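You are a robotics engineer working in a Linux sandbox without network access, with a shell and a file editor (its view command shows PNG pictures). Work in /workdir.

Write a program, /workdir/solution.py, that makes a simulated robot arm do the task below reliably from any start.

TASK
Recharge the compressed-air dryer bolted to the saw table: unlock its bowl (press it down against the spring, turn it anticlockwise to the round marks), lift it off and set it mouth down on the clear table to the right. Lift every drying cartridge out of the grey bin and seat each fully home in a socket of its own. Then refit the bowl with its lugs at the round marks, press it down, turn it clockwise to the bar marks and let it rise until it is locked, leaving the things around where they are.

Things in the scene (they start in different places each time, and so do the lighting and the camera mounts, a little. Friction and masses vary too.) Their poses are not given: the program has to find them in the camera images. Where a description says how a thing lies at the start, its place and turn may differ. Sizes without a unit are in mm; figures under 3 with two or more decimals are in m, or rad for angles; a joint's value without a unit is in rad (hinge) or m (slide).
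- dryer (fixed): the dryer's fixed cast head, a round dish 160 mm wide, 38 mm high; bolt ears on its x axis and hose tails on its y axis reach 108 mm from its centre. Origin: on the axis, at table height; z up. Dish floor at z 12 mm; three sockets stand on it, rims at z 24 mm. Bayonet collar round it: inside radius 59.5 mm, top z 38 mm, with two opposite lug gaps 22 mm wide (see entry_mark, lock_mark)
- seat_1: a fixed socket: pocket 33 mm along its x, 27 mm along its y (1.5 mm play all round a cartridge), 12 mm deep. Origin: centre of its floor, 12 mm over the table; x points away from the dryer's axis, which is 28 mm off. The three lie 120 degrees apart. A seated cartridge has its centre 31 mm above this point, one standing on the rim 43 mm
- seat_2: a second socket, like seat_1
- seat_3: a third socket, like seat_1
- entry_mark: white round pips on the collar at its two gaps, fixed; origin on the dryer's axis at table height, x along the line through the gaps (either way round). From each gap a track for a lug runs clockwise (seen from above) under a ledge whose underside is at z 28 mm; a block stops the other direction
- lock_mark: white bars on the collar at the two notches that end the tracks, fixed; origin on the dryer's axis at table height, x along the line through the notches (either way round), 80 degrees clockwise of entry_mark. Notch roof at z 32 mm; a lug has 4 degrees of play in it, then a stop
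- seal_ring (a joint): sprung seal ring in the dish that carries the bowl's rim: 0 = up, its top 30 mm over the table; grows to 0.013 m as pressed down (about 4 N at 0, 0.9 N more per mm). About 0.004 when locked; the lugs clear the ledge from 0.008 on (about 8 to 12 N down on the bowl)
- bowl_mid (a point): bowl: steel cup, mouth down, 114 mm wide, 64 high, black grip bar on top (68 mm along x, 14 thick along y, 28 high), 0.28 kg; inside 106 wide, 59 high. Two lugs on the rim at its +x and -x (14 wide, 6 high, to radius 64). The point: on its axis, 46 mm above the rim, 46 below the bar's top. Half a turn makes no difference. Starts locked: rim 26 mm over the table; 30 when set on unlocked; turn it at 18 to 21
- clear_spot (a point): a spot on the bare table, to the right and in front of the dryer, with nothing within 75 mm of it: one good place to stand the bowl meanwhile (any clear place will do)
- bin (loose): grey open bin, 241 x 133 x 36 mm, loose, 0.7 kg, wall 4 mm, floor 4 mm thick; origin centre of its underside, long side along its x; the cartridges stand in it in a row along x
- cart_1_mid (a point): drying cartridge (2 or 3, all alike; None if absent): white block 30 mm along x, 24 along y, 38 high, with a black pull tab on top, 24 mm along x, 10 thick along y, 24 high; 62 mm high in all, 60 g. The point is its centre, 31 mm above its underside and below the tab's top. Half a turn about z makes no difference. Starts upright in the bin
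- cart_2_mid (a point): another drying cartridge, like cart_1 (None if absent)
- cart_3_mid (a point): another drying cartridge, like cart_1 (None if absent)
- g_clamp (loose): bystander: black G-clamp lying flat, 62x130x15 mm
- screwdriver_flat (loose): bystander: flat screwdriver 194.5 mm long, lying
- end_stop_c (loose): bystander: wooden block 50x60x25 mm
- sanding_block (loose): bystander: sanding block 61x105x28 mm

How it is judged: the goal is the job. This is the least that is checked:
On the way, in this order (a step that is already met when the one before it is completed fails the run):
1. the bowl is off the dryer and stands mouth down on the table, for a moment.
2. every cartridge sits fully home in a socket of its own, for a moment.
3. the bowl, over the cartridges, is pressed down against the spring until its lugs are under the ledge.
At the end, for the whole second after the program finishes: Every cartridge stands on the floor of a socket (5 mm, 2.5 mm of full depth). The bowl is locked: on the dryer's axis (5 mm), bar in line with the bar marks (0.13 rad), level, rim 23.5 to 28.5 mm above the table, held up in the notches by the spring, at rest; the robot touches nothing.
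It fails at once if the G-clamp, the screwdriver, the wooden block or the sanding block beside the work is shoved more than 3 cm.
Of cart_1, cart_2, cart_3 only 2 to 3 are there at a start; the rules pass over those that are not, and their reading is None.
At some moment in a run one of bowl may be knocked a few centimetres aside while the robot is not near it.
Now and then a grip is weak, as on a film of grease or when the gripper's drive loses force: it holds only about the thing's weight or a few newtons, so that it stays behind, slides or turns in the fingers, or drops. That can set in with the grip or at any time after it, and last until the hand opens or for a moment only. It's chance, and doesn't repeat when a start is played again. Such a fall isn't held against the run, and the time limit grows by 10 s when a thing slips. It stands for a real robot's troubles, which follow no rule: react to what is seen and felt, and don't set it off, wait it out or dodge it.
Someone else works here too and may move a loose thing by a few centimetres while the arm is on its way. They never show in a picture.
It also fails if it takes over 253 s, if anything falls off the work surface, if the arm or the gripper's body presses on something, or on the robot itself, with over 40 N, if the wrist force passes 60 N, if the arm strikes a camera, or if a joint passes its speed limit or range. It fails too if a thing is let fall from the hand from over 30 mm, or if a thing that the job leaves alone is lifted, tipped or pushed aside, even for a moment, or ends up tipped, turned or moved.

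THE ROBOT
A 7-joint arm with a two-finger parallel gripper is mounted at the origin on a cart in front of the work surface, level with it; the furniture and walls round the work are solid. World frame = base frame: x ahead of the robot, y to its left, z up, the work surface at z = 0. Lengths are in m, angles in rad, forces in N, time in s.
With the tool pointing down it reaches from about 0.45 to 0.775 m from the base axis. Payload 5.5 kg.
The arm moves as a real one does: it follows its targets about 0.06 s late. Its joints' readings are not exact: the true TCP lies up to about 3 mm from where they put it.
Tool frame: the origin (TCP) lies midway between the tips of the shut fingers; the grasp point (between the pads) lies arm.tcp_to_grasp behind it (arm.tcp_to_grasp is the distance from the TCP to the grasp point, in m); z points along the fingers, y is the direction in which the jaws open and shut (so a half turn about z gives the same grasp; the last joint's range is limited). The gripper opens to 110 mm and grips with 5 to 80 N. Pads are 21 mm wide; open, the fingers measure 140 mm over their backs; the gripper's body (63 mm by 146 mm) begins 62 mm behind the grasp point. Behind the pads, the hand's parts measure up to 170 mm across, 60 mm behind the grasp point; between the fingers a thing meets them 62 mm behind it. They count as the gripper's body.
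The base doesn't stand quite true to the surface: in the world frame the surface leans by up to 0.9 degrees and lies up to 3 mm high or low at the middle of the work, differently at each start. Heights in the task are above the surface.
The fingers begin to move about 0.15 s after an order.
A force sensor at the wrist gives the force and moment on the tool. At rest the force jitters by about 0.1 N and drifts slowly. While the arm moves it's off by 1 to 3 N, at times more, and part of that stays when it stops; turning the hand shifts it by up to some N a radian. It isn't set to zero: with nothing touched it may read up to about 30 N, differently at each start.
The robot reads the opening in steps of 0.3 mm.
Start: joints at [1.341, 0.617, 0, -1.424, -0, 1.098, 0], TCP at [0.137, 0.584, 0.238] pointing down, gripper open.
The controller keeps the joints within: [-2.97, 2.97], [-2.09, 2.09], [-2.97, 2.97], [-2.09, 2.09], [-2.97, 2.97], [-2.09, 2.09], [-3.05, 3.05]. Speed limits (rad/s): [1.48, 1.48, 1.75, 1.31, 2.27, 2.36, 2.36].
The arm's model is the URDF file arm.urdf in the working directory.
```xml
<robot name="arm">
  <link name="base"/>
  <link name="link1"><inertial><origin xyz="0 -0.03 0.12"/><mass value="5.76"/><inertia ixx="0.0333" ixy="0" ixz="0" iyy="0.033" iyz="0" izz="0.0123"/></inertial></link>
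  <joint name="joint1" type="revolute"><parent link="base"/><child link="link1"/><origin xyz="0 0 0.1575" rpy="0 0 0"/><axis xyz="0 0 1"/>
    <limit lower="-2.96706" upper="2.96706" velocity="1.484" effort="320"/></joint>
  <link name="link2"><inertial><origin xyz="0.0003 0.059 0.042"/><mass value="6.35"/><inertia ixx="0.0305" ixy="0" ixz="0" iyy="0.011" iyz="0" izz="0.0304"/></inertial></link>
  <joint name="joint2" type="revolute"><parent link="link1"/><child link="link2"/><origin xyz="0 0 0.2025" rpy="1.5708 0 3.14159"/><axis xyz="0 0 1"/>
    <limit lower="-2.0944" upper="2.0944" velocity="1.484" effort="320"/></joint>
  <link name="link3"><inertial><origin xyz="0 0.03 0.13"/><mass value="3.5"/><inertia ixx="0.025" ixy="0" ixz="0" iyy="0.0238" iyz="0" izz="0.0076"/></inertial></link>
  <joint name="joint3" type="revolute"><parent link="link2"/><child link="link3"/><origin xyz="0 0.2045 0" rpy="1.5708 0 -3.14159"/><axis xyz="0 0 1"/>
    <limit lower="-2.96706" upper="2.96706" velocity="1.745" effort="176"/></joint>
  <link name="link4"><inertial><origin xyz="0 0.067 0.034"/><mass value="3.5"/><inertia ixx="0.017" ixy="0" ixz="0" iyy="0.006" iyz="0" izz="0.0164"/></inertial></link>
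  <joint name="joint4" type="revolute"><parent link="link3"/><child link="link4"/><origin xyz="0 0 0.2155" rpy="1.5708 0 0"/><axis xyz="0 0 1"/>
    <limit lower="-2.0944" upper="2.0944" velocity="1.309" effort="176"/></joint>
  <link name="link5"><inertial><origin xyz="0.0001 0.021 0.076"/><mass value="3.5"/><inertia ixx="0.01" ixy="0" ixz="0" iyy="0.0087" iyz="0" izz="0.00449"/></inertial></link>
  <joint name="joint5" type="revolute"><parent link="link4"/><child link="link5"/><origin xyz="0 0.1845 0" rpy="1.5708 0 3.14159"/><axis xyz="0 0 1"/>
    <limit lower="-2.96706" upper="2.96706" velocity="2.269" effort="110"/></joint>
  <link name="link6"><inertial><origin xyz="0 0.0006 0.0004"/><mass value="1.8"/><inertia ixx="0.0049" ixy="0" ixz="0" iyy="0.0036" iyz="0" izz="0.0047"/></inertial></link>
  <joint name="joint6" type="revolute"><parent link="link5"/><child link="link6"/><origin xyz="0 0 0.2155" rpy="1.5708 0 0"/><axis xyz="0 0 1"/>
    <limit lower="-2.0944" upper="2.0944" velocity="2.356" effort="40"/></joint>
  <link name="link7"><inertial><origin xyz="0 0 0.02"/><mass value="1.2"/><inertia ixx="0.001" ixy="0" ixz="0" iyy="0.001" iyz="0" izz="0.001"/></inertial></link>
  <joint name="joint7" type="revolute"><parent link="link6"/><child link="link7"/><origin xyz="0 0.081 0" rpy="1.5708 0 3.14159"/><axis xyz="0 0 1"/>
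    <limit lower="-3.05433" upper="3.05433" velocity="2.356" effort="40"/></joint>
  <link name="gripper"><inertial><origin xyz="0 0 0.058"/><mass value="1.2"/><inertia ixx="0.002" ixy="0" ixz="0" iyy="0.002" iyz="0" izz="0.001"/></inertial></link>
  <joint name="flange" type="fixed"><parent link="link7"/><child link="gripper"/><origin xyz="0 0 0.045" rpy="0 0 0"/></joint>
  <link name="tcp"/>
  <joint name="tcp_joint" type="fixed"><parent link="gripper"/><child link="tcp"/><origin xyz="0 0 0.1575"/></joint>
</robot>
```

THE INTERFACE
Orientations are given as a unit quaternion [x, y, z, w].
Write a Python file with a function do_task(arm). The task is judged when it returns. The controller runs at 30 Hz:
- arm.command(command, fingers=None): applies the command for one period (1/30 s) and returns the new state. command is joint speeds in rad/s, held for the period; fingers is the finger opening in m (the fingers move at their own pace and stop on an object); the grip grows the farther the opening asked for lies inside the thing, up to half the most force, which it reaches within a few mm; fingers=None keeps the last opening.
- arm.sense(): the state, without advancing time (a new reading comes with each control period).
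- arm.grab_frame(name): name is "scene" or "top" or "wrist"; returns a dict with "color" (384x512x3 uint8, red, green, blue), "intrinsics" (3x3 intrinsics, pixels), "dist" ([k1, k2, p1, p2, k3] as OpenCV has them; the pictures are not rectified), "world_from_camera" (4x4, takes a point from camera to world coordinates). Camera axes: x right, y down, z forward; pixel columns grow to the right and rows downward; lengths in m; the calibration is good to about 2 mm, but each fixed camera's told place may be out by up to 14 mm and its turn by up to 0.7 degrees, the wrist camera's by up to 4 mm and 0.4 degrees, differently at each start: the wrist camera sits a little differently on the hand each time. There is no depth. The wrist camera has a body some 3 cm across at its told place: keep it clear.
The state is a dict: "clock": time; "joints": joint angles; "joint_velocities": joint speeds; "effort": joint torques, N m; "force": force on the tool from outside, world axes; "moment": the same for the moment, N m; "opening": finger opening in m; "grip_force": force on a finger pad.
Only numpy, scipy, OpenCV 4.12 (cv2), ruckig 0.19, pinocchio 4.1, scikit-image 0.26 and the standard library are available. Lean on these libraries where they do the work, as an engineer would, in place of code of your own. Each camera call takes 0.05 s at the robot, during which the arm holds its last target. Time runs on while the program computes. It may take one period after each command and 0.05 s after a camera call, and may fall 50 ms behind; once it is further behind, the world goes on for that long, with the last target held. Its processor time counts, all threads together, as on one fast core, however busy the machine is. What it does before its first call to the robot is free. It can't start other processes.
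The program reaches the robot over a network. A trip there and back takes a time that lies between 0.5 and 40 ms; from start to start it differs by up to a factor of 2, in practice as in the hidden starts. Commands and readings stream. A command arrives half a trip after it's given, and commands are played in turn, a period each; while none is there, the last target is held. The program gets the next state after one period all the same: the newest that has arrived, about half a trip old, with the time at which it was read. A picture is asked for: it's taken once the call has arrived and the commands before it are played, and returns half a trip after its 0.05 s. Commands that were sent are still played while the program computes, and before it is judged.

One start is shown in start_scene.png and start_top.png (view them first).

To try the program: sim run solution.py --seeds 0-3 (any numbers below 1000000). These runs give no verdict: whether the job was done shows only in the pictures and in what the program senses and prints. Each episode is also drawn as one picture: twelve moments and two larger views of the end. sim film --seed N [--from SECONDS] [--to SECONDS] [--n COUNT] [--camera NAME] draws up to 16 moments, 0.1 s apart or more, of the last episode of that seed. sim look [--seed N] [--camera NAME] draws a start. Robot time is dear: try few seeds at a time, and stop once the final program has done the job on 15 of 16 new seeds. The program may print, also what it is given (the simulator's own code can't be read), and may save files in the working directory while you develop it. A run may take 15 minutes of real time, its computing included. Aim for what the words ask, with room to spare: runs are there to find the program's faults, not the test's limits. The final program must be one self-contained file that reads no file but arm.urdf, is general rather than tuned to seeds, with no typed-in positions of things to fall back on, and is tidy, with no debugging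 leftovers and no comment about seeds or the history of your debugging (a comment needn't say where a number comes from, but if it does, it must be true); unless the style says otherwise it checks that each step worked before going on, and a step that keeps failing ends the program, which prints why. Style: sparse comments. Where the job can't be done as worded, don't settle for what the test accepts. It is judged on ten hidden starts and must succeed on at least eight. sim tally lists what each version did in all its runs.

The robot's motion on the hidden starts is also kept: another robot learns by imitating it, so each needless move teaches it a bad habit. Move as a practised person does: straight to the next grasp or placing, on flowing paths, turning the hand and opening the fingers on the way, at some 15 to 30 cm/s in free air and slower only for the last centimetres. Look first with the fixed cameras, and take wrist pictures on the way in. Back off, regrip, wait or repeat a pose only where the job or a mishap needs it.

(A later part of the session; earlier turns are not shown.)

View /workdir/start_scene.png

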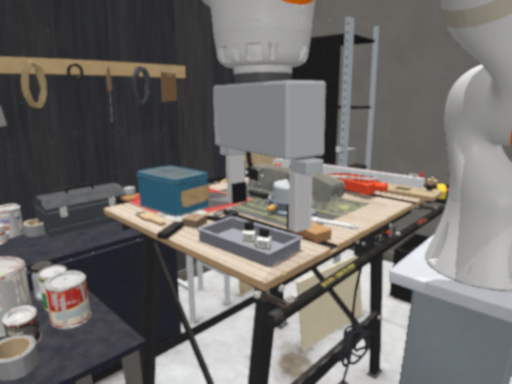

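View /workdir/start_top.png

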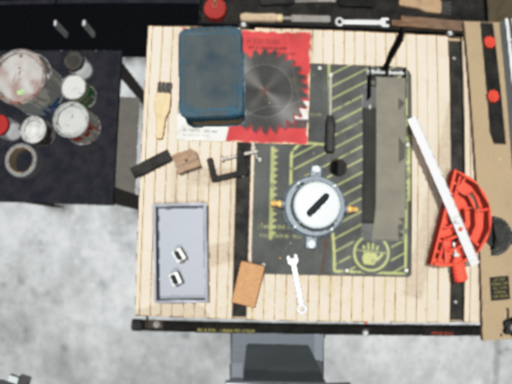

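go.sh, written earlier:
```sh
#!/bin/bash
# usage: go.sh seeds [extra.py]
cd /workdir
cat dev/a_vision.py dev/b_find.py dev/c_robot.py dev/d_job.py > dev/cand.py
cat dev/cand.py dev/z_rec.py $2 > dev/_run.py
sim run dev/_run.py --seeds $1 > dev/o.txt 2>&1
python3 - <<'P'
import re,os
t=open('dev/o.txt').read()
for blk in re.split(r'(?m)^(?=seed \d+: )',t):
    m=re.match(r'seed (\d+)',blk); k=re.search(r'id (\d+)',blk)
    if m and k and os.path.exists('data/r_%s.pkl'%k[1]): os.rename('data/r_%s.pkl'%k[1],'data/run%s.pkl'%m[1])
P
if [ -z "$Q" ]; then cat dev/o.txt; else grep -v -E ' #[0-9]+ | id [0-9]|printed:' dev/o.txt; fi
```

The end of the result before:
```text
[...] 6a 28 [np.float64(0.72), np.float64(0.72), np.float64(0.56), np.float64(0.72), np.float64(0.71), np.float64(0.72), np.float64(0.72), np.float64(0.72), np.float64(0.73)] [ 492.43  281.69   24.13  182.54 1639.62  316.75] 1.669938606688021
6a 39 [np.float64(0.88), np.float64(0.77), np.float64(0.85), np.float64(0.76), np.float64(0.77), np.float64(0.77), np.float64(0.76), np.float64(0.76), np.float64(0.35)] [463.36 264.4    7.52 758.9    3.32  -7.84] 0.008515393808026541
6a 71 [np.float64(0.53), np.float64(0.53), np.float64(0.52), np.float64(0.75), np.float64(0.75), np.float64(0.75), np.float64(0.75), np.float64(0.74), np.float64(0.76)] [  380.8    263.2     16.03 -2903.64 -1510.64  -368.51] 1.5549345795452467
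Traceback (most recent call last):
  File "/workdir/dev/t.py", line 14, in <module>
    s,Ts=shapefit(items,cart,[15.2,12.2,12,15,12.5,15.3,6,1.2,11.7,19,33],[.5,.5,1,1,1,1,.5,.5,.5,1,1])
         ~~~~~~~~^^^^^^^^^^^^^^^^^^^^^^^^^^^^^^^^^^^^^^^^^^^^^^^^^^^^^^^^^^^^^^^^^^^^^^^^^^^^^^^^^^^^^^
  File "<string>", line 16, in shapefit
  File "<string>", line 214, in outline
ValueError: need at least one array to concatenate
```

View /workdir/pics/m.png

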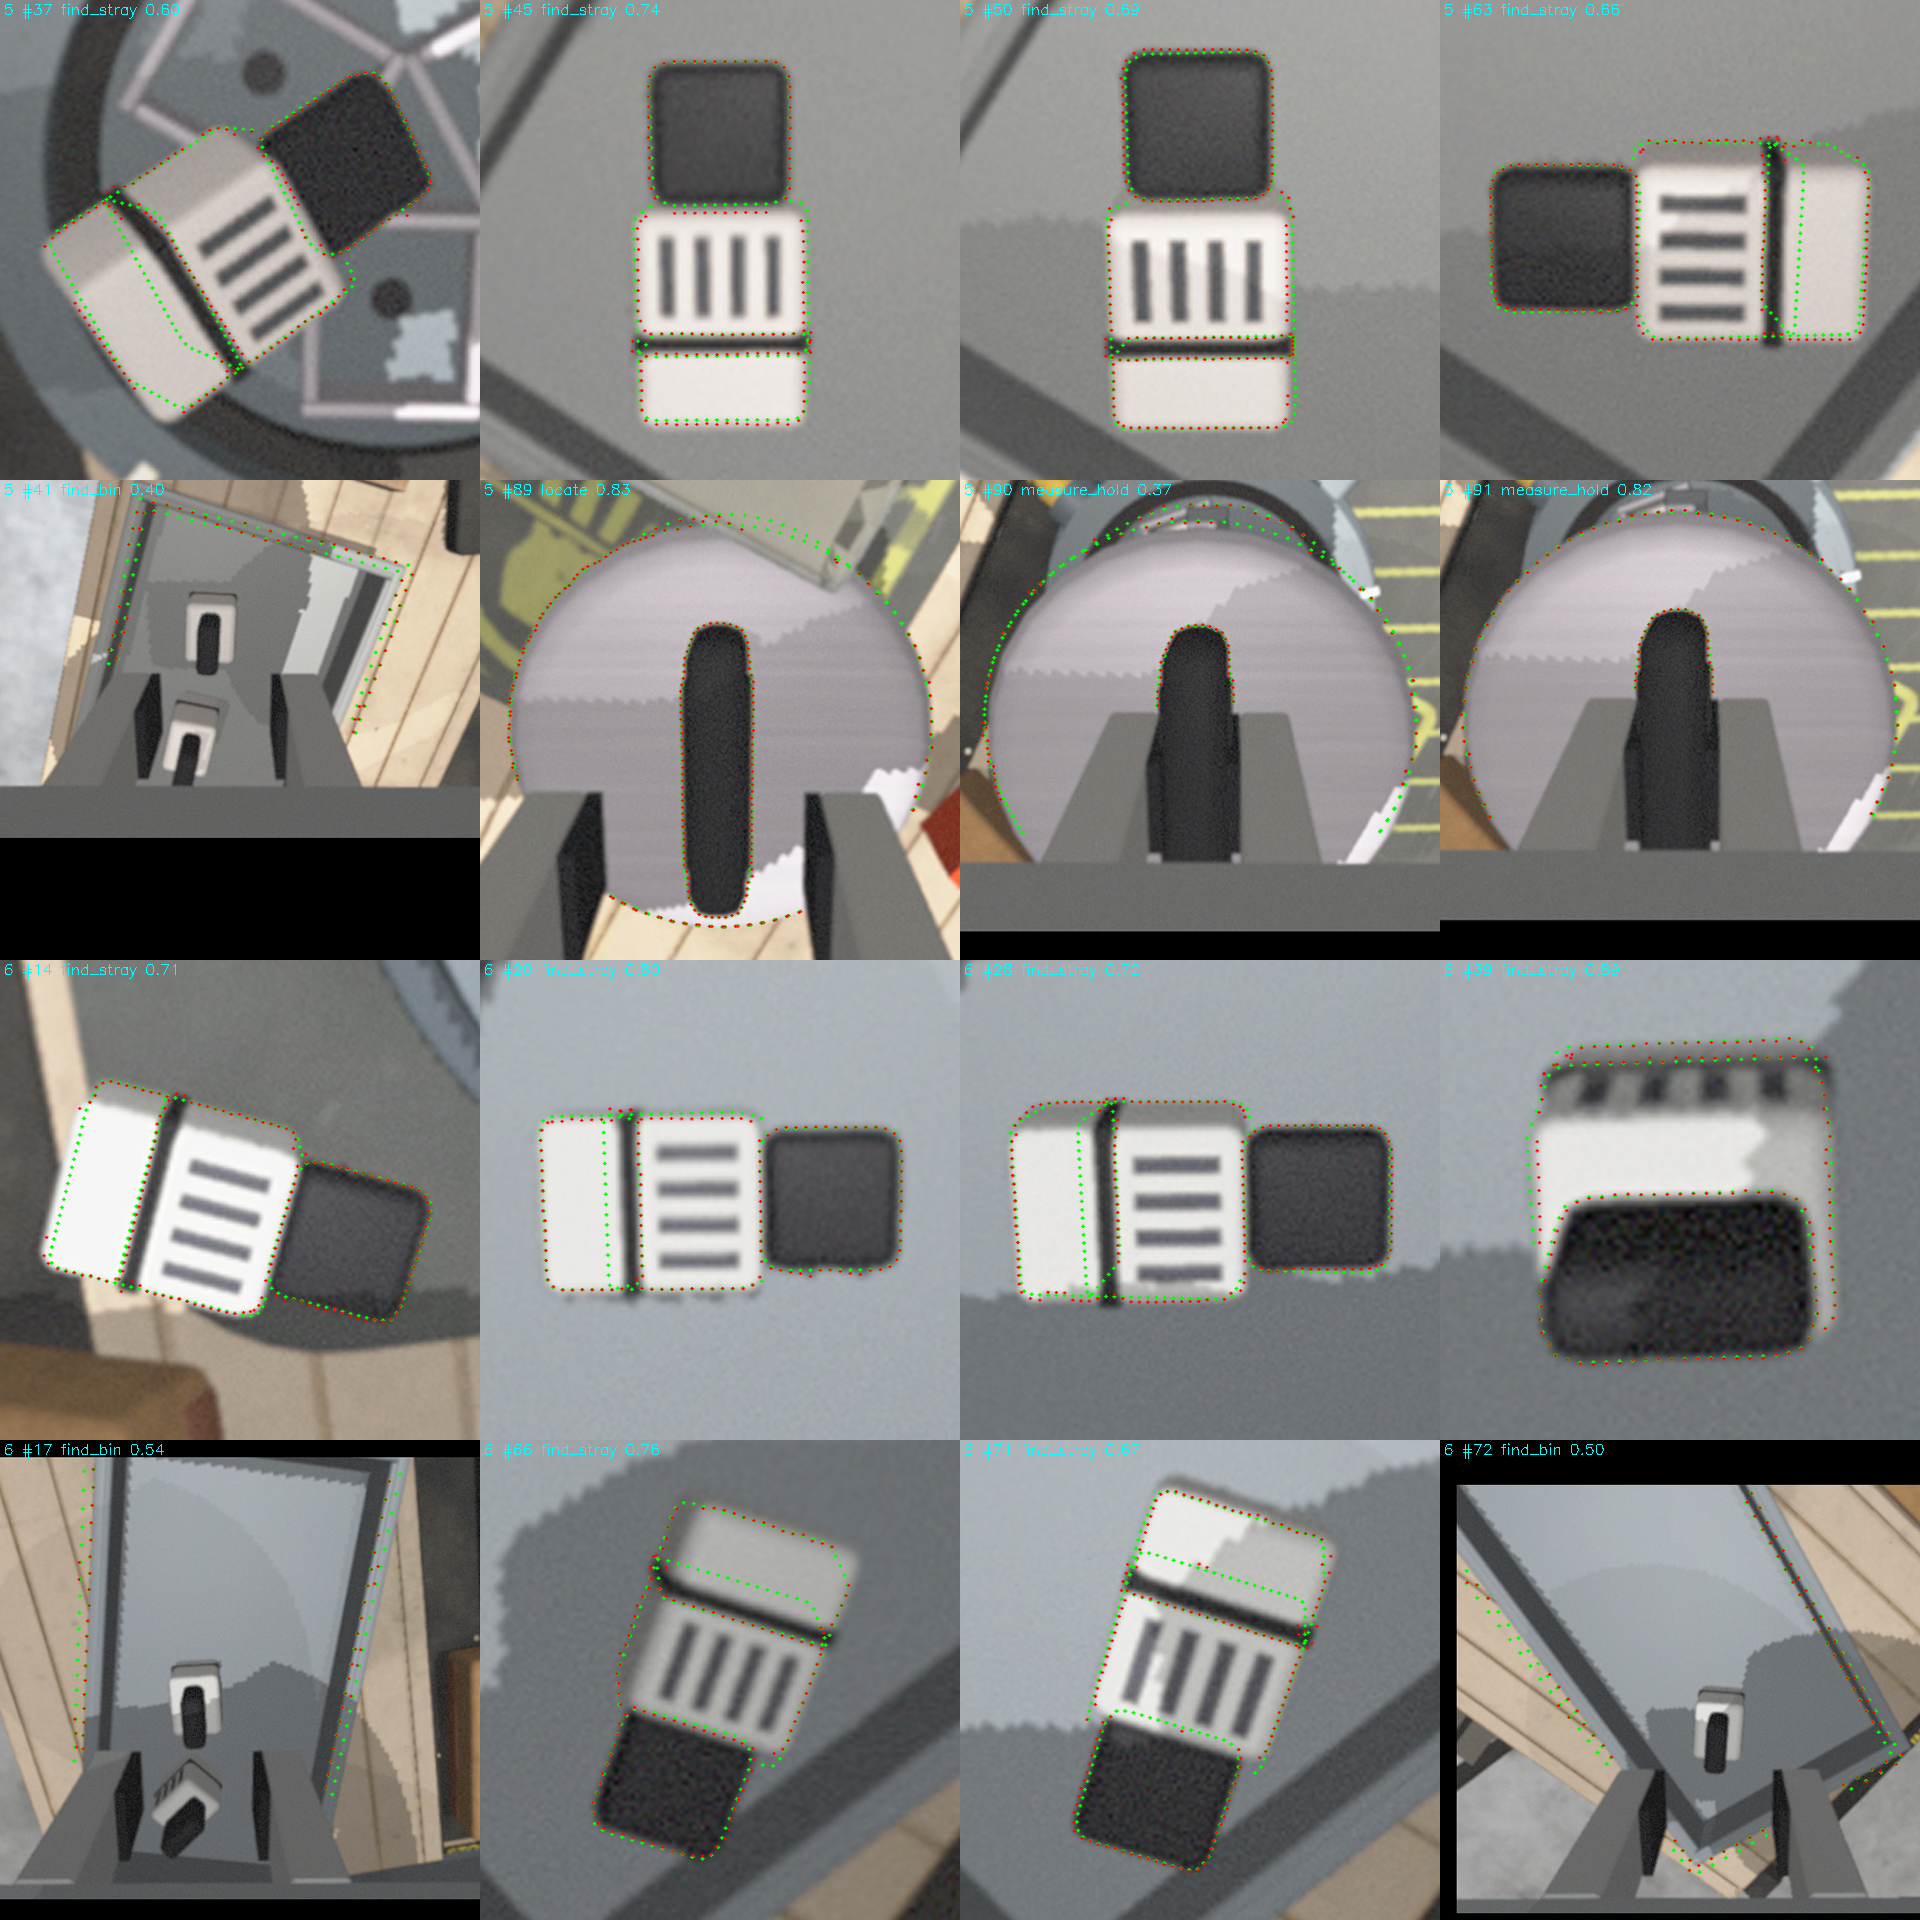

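```bash
cd /workdir; cat dev/a_vision.py dev/b_find.py
```

```bash
cd /workdir; cat dev/c_robot.py
```

```bash
cd /workdir; cat dev/d_job.py
```

```bash
cd /workdir; for f in go.sh z_rec.py x_drop.py ed.py lib.py vf.py vl.py vg.py show.py zoom.py shape.py t.py; do echo "#### $f"; cat dev/$f; done; ls data data/* | head -80
```

```text
"""Recharge the air dryer: bowl off, cartridges into their sockets, bowl back on and locked.

A pose is a 4x4 matrix, or six numbers: x, y, z, yaw and a tilt about the x and y axes.
The hand's frame lies at the fingertips with z up and x towards the wrist camera.
The bowl's and a cartridge's frames lie in the middle of their undersides.
"""
import itertools
import time
from collections import deque, namedtuple

import cv2
import numpy as np
import pinocchio as pin
import ruckig
from scipy.optimize import least_squares

cv2.setNumThreads(1)

MM = 1e-3
DT = 1 / 30
ENTRY, LOCK = np.radians(40), np.radians(-40)  # the marks, from the dryer's bolt ears


class Mishap(Exception):
    """A step went wrong and may be tried again."""


class Failure(Exception):
    """The job cannot go on."""


# ---------------------------------------------------------------- geometry

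def pose(x=0.0, y=0.0, z=0.0, yaw=0.0, tilt_x=0.0, tilt_y=0.0):
    T = np.eye(4)
    T[:3, :3] = pin.exp3(np.array([tilt_x, tilt_y, 0.0])) @ pin.exp3(np.array([0.0, 0.0, yaw]))
    T[:3, 3] = x, y, z
    return T


def numbers(T):
    axis = np.array([-T[1, 2], T[0, 2], 0.0])
    tilt = axis * np.arccos(np.clip(T[2, 2], -1, 1)) / max(np.linalg.norm(axis), 1e-12)
    R = pin.exp3(-tilt) @ T[:3, :3]
    return np.r_[T[:3, 3], np.arctan2(R[1, 0], R[0, 0]), tilt[:2]]


def inv(T):
    return np.linalg.inv(T)


def apply(T, points):
    return points @ T[:3, :3].T + T[:3, 3]


def yaw_of(T):
    return numbers(T)[3]


def lean_of(T):
    return np.arccos(np.clip(T[2, 2], -1, 1))


def half_wrap(angle):
    return (angle + np.pi / 2) % np.pi - np.pi / 2


def facing(T, yaw):
    """T or its half turn, whichever points nearer to yaw."""
    return T if np.cos(yaw_of(T) - yaw) >= 0 else T @ pose(yaw=np.pi)


def apart(A, B):
    return np.linalg.norm(A[:2, 3] - B[:2, 3])


# ---------------------------------------------------------------- shapes, given in mm

# A part is a convex body. It is darker (DARK) or lighter (LIGHT) than what lies around it, or
# either. A solid part hides those listed after it; one with a face shows only from that side.
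Part = namedtuple("Part", "points shade solid face", defaults=(False, None))
DARK, LIGHT, EITHER = 1, -1, 0


def box(xs, ys, zs):
    return np.array(list(itertools.product(xs, ys, zs))) * MM


def disc(radius, z, x=0.0, corners=24):
    a = np.arange(corners) * 2 * np.pi / corners
    return np.c_[x + radius * np.cos(a), radius * np.sin(a), np.full(corners, z)] * MM


def rounded_box(half_x, half_y, z0, z1, radius):
    bulge = np.array([d for d in itertools.product((0, 1), repeat=3) if any(d)], float)
    bulge *= radius / np.linalg.norm(bulge, axis=1, keepdims=True)
    corner = bulge + np.array([half_x, half_y, (z1 - z0) / 2]) - radius
    corners = [corner * signs for signs in itertools.product((1, -1), repeat=3)]
    return (np.vstack(corners) + [0, 0, (z0 + z1) / 2]) * MM


def placed(T, parts):
    return [part._replace(points=apply(T, part.points)) for part in parts]


def pads(opening):
    y = opening / MM / 2 - 0.2
    return [Part(box((-10.5, 10.5), (s * y, s * (y + 3)), (0, 26.5)), DARK) for s in (1, -1)]


def hand_shape(opening):
    y = opening / MM / 2 - 0.2
    fingers = [box((-11, 11), (s * y, s * (y + 16)), (0, 75)) for s in (1, -1)]
    return [Part(p, None, True) for p in fingers + [box((-25, 25), (-85, 85), (74, 75))]]


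BAR = Part(np.vstack([rounded_box(33.8, 6.9, 64.8, 92.4, 4.8), rounded_box(25.6, 8, 71, 92.4, 5.5)]), DARK, True)
DOME = Part(np.vstack([disc(56.2, 57, corners=48), disc(52.2, 64, corners=48)]), EITHER)
CUP = Part(np.vstack([DOME.points, disc(56.2, 0.4, corners=48)]), EITHER, True)
TAB = Part(rounded_box(12.1, 5.05, 37.8, 61.9, 3.2), DARK, True)
BLOCK = Part(rounded_box(14.8, 11.6, 0.7, 37.3, 2.1), EITHER)
BAND = ([Part(box((15.2 * s,), (-12, 12), (12.5, 15.3)), DARK, face=(s, 0, 0)) for s in (1, -1)]
        + [Part(box((-15, 15), (12.2 * s,), (12.5, 15.3)), DARK, face=(0, s, 0)) for s in (1, -1)])
VENTS = [Part(box((x - 1.2, x + 1.2), (11.7 * s,), (19, 33)), DARK, face=(0, s, 0))
         for x in (-9, -3, 3, 9) for s in (1, -1)]
MARKS = [part for turn in (0, np.pi) for part in (
    placed(pose(yaw=turn + ENTRY), [Part(disc(3.2, 38.7, x=69), LIGHT)])
    + placed(pose(yaw=turn + LOCK), [Part(box((65.9, 74.2), (-2.1, 2.1), (38.7,)), LIGHT)])
    + placed(pose(yaw=turn), [Part(disc(9.1, 12.1, x=92.9), LIGHT)]))]
BIN = [Part(box((-120.5, 120.5), (-66.5, 66.5), (36,)), EITHER),
       Part(box((-116.5, 116.5), (-62.5, 62.5), (36,)), EITHER)]
SOCKETS = [pose(yaw=k * 2 * np.pi / 3) @ pose(0.028, 0, 0.012) for k in range(3)]

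# The grip (bar or tab) is length by width and rises from shoulder to top. The fingertips
# take it a gap above the shoulder. Leans are those in which the thing may come to rest.
Thing = namedtuple("Thing", "name shape length width shoulder top gap leans")
BOWL = Thing("bowl", [BAR, DOME, CUP], 0.068, 0.014, 0.064, 0.092, 0.0018, (0.25, 0.5))
CARTRIDGE = Thing("cartridge", [TAB, BLOCK] + BAND + VENTS, 0.024, 0.010, 0.038, 0.062, 0.005, (0.5, 1.05, 1.57, 1.95))


# ---------------------------------------------------------------- vision

Outline = namedtuple("Outline", "points normals edges strength")
Plan = namedtuple("Plan", "colour seen to_world")
Fit = namedtuple("Fit", "pose support")
LINEAR_LIGHT = ((np.arange(256) / 255) ** 2.2 * 1000).astype(np.float32)


class View:
    """A rectified picture, the camera's pose, and the shapes known to block its sight."""

    def __init__(self, frame, camera, blockers=()):
        self.K = np.asarray(frame["intrinsics"], float)
        self.colour = cv2.undistort(frame["color"], self.K, np.asarray(frame["dist"], float))
        self.light = cv2.LUT(self.colour, LINEAR_LIGHT)
        self.camera = camera
        self.hidden = np.pad(np.zeros(np.array(self.light.shape[:2]) - 10, np.uint8), 5, constant_values=1)
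        self.block(blockers)

    def block(self, parts):
        for part in parts:
            self._cover(self.hidden, self.project(part.points))

    @staticmethod
    def _cover(mask, pixels):
        hull = cv2.convexHull(np.rint(pixels).astype(np.int32))
        cv2.fillConvexPoly(mask, hull, 1)
        cv2.polylines(mask, [hull], True, 1, 3)

    def project(self, points):
        p = (points - self.camera[:3, 3]) @ self.camera[:3, :3] @ self.K.T
        return p[:, :2] / np.maximum(p[:, 2:], 0.01)

    def colours(self, points):
        return cv2.remap(self.colour, self.project(points)[None].astype(np.float32), None, cv2.INTER_LINEAR)[0]

    def plan(self, T, half_x, half_y, step):
        """The picture as it falls on the xy plane of T."""
        to_world = T @ np.array([[step, 0, -half_x], [0, step, -half_y], [0, 0, 0], [0, 0, 1]])
        to_image = self.K @ (inv(self.camera) @ to_world)[:3]
        size = int(2 * half_x / step), int(2 * half_y / step)
        flags = cv2.INTER_LINEAR | cv2.WARP_INVERSE_MAP
        colour = cv2.warpPerspective(self.colour, to_image, size, flags=flags)
        hidden = cv2.warpPerspective(self.hidden, to_image, size, flags=flags, borderValue=1)
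        return Plan(colour, hidden == 0, lambda pixels: pixels @ to_world[:3, :2].T + to_world[:3, 2])

    def in_sight(self, parts, T):
        eye = (self.camera[:3, 3] - T[:3, 3]) @ T[:3, :3]
        eye /= np.linalg.norm(eye)
        return [part for part in parts if part.face is None or eye @ part.face > 0.25]

    def outline(self, parts, T, reach):
        """Points on the visible outlines of a shape at T, each with the best edge within reach."""
        hidden = self.hidden.copy()
        rows = []
        for part in self.in_sight(parts, T):
            pixels = self.project(apply(T, part.points))
            if part.shade is not None:
                hull = cv2.convexHull(pixels.astype(np.float32), returnPoints=False)[:, 0]
                hull = np.r_[hull, hull[0]]
                sides = np.diff(pixels[hull], axis=0)
                lengths = np.hypot(*sides.T) + 1e-9
                run = np.r_[0, np.cumsum(lengths)]
                at = np.linspace(0, run[-1], int(np.clip(run[-1] / 2.5, 12, 100)) * 2 + 1)[1::2]
                side = np.searchsorted(run, at) - 1
                share = ((at - run[side]) / lengths[side])[:, None]
                points = part.points[hull[side]] * (1 - share) + part.points[hull[side + 1]] * share
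                normals = sides[side, ::-1] * (1, -1) / lengths[side, None]
                uv = self.project(apply(T, points))
                u, v = np.clip(np.rint(uv), 0, np.array(hidden.shape[::-1]) - 1).astype(int).T
                rows.append(np.c_[points, normals, uv, np.full(len(at), part.shade)][hidden[v, u] == 0])
            if part.solid:
                self._cover(hidden, pixels)
        points, normals, uv, shade = np.split(np.vstack(rows), [3, 5, 7], axis=1)
        if not len(points):
            return Outline(points, normals, uv, np.zeros(0))

        t = np.arange(-reach - 1, reach + 1.1, 0.5)
        probes = (uv[:, None] + normals[:, None] * t[:, None]).astype(np.float32)
        along = (normals[:, None, ::-1] * (0.8, -0.8)).astype(np.float32)
        profile = sum(cv2.remap(self.light, probes + k * along, None, cv2.INTER_LINEAR) for k in (-1, 0, 1)) / 3
        step, third = profile[:, 2:] - profile[:, :-2], np.full(3, 1 / 3, np.float32)
        step = np.where(shade == EITHER, np.sqrt(step ** 2 @ third), step @ third * shade)
        before, peak, after = step[:, :-2], step[:, 1:-1], step[:, 2:]
        contrast = peak / (profile[:, 2:-2] @ third + 10) * (peak >= before) * (peak >= after)
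        nearness = np.exp(-(t[2:-2] / reach) ** 2)
        best = np.arange(len(points)), (np.minimum(contrast, 0.5) * nearness).argmax(axis=1)
        bend = np.minimum((before - 2 * peak + after)[best], -1e-3)
        offset = t[2:-2][best[1]] + np.clip(0.25 * (before - after)[best] / bend, -0.25, 0.25)
        return Outline(points, normals, uv + normals * offset[:, None], contrast[best])


def fit(views, parts, guess, spread, pace, reaches=(5, 3, 2), frame=None):
    """Fit a shape's outlines to the edges in the views.

    spread is the guess's uncertainty in six numbers, taken in frame (default: at the guess).
    pace is called often, to keep the arm moving. Support is the share of outline confirmed.
    """
    frame = pose(*guess[:3, 3]) if frame is None else frame
    local = inv(frame) @ guess

    def moved(u):
        return frame @ pose(*(u * spread)) @ local

    def misfit(u):
        pace()
        T = moved(u)
        gaps = [((view.project(apply(T, o.points)) - o.edges) * o.normals).sum(axis=1)
                for view, o in zip(views, found)]
        return np.concatenate(gaps + [0.6 * u])

    u = np.zeros(6)
    for reach in reaches:
        outlines = [view.outline(parts, moved(u), reach) for view in views]
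        found = [Outline(*(column[o.strength > 0.08] for column in o)) for o in outlines]
        result = least_squares(misfit, u, loss=lambda z: robust_loss(z, len(u)), f_scale=reach / 4,
                               ftol=1e-3, x_scale="jac", max_nfev=8)
        u = result.x
    visible = sum(len(o.points) for o in outlines)
    return Fit(moved(u), np.sum(abs(result.fun[:-6]) < 1) / max(visible, 20))


def robust_loss(z, plain):
    """Cauchy loss on the edge residuals; the last ones, the prior's, stay quadratic."""
    rho = np.array([np.log1p(z), 1 / (1 + z), np.zeros_like(z)])
    rho[0, -plain:], rho[1, -plain:] = z[-plain:], 1
    return rho


def likeness(view, parts, T, reach=3):
    strength = view.outline(parts, T, reach).strength
    return np.clip(strength, 0, 0.4).sum() / 0.4 / max(len(strength), 20)


def find_grips(view, thing, near, radius):
    """Rough poses of things at the height of near, from the dark, oblong patches of their grips."""
    step = max(thing.width / 8, 0.8 * np.linalg.norm(view.camera[:3, 3] - near[:3, 3]) / view.K[0, 0])
    middle = (thing.shoulder + thing.top) / 2 + 0.003
    plan = view.plan(near @ pose(z=middle), radius + thing.length, radius + thing.length, step)
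    grey = cv2.cvtColor(plan.colour, cv2.COLOR_RGB2GRAY)
    size = int(2.2 * thing.width / step) | 1
    around = cv2.morphologyEx(grey, cv2.MORPH_CLOSE, np.ones((size, size)))
    guesses = []
    for darkness in (0.42, 0.6):
        mask = (grey < cv2.multiply(around, darkness)) & (around > 60) & plan.seen
        for contour in cv2.findContours(mask.astype(np.uint8), cv2.RETR_LIST, cv2.CHAIN_APPROX_NONE)[0]:
            centre, sides, _ = cv2.minAreaRect(contour)
            short, long = (min(sides) + 1) * step, (max(sides) + 1) * step
            if 0.6 * thing.length < long < 1.25 * thing.length + 0.012 and 0.4 < short / thing.width < 2.4:
                axis = np.linalg.eigh(np.cov(plan.to_world(contour[:, 0])[:, :2].T))[1][:, 1]
                grip = pose(*plan.to_world(np.array(centre)), np.arctan2(axis[1], axis[0]), *numbers(near)[4:])
                guesses.append(grip @ pose(z=-middle))
    return distinct([T for T in guesses if apart(T, near) < radius], thing.width / 2)


def distinct(poses, distance):
    kept = []
    for T in poses:
        if not kept or np.linalg.norm(np.array(kept)[:, :2, 3] - T[:2, 3], axis=1).min() > distance:
            kept.append(T)
    return kept


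def bowl_from_above(view, near, radius):
    guesses = find_grips(view, BOWL, near, radius)
    scores = [likeness(view, BOWL.shape[:2], T, 2) for T in guesses]
    return guesses[np.argmax(scores)] if scores and max(scores) > 0.7 else None


def cartridges_from_above(view, near, radius):
    """Black tabs with white all round them and the bin's grey floor beyond."""
    tab = box((-7, 0, 7), (0,), (54,))
    shoulders = np.vstack([box((-10, -3, 3, 10), (9.5 * s,), (38,)) for s in (1, -1)]
                          + [box((14.5 * s,), (-8, -4, 4, 8), (38,)) for s in (1, -1)])
    surround = disc(30, 4)
    scored = []
    for T in filter(reachable, find_grips(view, CARTRIDGE, near, radius)):
        black = view.colours(apply(T, tab)).mean()
        white = view.colours(apply(T, shoulders)).min(axis=1).reshape(4, 4).mean(axis=1)
        floor = view.colours(apply(T, surround))
        grey = np.mean(np.ptp(floor, axis=1) < 0.16 * floor.max(axis=1))
        if grey > 0.85 and white.min() > 1.3 * black and white.mean() > 1.7 * black and white.max() > 110:
            scored.append((white.max() * white.mean() / black, T))
    found = distinct([T for _, T in sorted(scored, key=lambda pair: -pair[0])], 0.04)
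    return [T for T in found if apart(T, found[0]) < 0.2][:3]


def find_sockets(view, dryer):
    """The sockets in the dryer's frame. One points along its x axis; the light rims tell which way."""
    rim = np.vstack([box(np.arange(-18, 19, 3), (-15, 15), (12,)), box((-18, 18), np.arange(-12, 13, 3), (12,))])
    layouts = SOCKETS, [pose(yaw=np.pi) @ socket for socket in SOCKETS]
    return max(layouts, key=lambda layout: sum(view.colours(apply(dryer @ T, rim)).mean() for T in layout))


def bin_from_above(view, near):
    """The bin, as a grey rectangle on the wood."""
    step, size = 0.003, 101
    plan = view.plan(near @ pose(z=0.03), 0.24, 0.24, step)
    r, _, b = cv2.split(plan.colour.astype(np.float32) + 1)
    grey = ((r < 1.1 * b) & (b > 50)).astype(np.float32)
    matches = []
    for yaw in np.radians(np.arange(0, 180, 4)):
        template = np.zeros((size, size), np.float32)
        for grow, value in ((0.024, -3), (0, 1)):
            corners = cv2.boxPoints(((size // 2,) * 2, np.add((0.241, 0.133), grow) / step, np.degrees(yaw)))
            cv2.fillConvexPoly(template, np.rint(corners).astype(np.int32), value)
        _, score, _, corner = cv2.minMaxLoc(cv2.matchTemplate(grey, template, cv2.TM_CCORR))
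        matches.append((score, yaw, corner))
    _, yaw, corner = max(matches)
    return pose(*plan.to_world(np.add(corner, size // 2))) @ pose(0, 0, -0.034, yaw_of(near) + yaw, *numbers(near)[4:])


def stray_guesses(view, thing, near, radius, pace):
    """Likely poses of a thing that has fallen anyhow, by matching drawings of it to the picture."""
    size, step = 53, thing.top / 42 * (1.7 if thing is BOWL else 1)
    middle = pose(z=thing.top / 2)
    plane = near @ pose(z=thing.shoulder * 0.8)
    plan = view.plan(plane, radius + size * step / 2, radius + size * step / 2, step)
    image = np.log(plan.colour.min(axis=2).astype(np.float32) + 15)
    image[~plan.seen] = np.median(image[plan.seen]) if plan.seen.any() else 0
    eye = apply(inv(plane), view.camera[:3, 3])
    attitudes = [pose(yaw=yaw) for yaw in np.arange(12) * np.pi / 12]
    for lean in thing.leans:
        headings = np.linspace(0, 2 * np.pi, 8 if lean < 0.6 else 24, endpoint=False)
        spins = np.linspace(0, np.pi, 12 if lean < 0.6 else 4, endpoint=False)
        attitudes += [pose(yaw=heading) @ pose(yaw=spin, tilt_y=lean) for heading in headings for spin in spins]
    attitudes = [T @ inv(middle) for T in attitudes]

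    scores = []
    for T in attitudes:
        pace()
        drawing = np.zeros((size, size), np.float32)
        for part, shade in ((thing.shape[1], 1), (thing.shape[0], -1.5)):
            points = apply(T, part.points)
            flat = eye[:2] + (points - eye)[:, :2] * eye[2] / (eye[2] - points[:, 2:])
            cv2.fillConvexPoly(drawing, cv2.convexHull(np.rint(flat / step + size // 2).astype(np.int32)), shade)
        scores.append(cv2.matchTemplate(image, drawing, cv2.TM_CCOEFF_NORMED))
    scores = np.array(scores)

    guesses, best = [], scores.max(axis=0)
    for _ in range(8):
        row, column = np.unravel_index(best.argmax(), best.shape)
        top, left = max(row - 6, 0), max(column - 6, 0)
        window = scores[:, top:row + 7, left:column + 7]
        for k in np.argsort(-window.max(axis=(1, 2)))[:16]:
            down, across = np.unravel_index(window[k].argmax(), window[k].shape)
            centre = plan.to_world(np.add((left + across, top + down), size // 2))
            guesses.append(pose(*centre - plane[:3, 3]) @ plane @ attitudes[k])
        best[top:row + 7, left:column + 7] = -1
    return guesses


def clear_spot(view, dryer):
    """The roomiest place on bare wood or mat, to the right and in front of the dryer."""
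    step = 0.0025
    plan = view.plan(pose(*dryer[:3, 3]) @ pose(-0.1, -0.2), 0.25, 0.3, step)
    r, g, b = cv2.split(plan.colour.astype(np.float32))
    bright = r + g + b + 1
    red, yellow = (r - g) / bright, (g - b) / bright
    warm = (red > 0.012) & (red < 0.07) & (yellow > 0.02) & (bright > np.percentile(bright, 60))
    wood_bright, wood_red = np.median(bright[warm]), np.median(red[warm])
    wood = (yellow > 0.018) & (red < 0.075) & ((bright > 0.88 * wood_bright) | (red > 0.85 * wood_red))
    mat = (bright > 0.25 * wood_bright) & (bright < 0.58 * wood_bright) & (abs(red) < 0.03)
    lettering = (yellow > 0.055) & (red < 0.02)
    taken = cv2.morphologyEx((~(wood | mat | lettering)).astype(np.uint8), cv2.MORPH_OPEN, np.ones((3, 3)))
    _, labels, stats, _ = cv2.connectedComponentsWithStats(taken)
    free = (labels == 0) | (stats[labels, cv2.CC_STAT_AREA] * step ** 2 < 4e-4)  # specks are sunk screws
    room = cv2.distanceTransform(np.pad(free.astype(np.uint8), 1), cv2.DIST_L2, 5)[1:-1, 1:-1] * step
    rows, columns = np.nonzero(room > 0.066)
    places = plan.to_world(np.c_[columns, rows])[:, :2]
    distance = np.linalg.norm(places - dryer[:2, 3], axis=1)
    fit_for_use = (places < dryer[:2, 3]).all(axis=1) & (distance > 0.2) & (np.linalg.norm(places, axis=1) > 0.475)
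    if not fit_for_use.any():
        raise Failure("there is no clear place for the bowl")
    return places[fit_for_use][np.argmax((room[rows, columns] - 0.05 * distance)[fit_for_use])]


def reachable(T):
    return 0.42 < np.linalg.norm(T[:2, 3]) < 0.775
```

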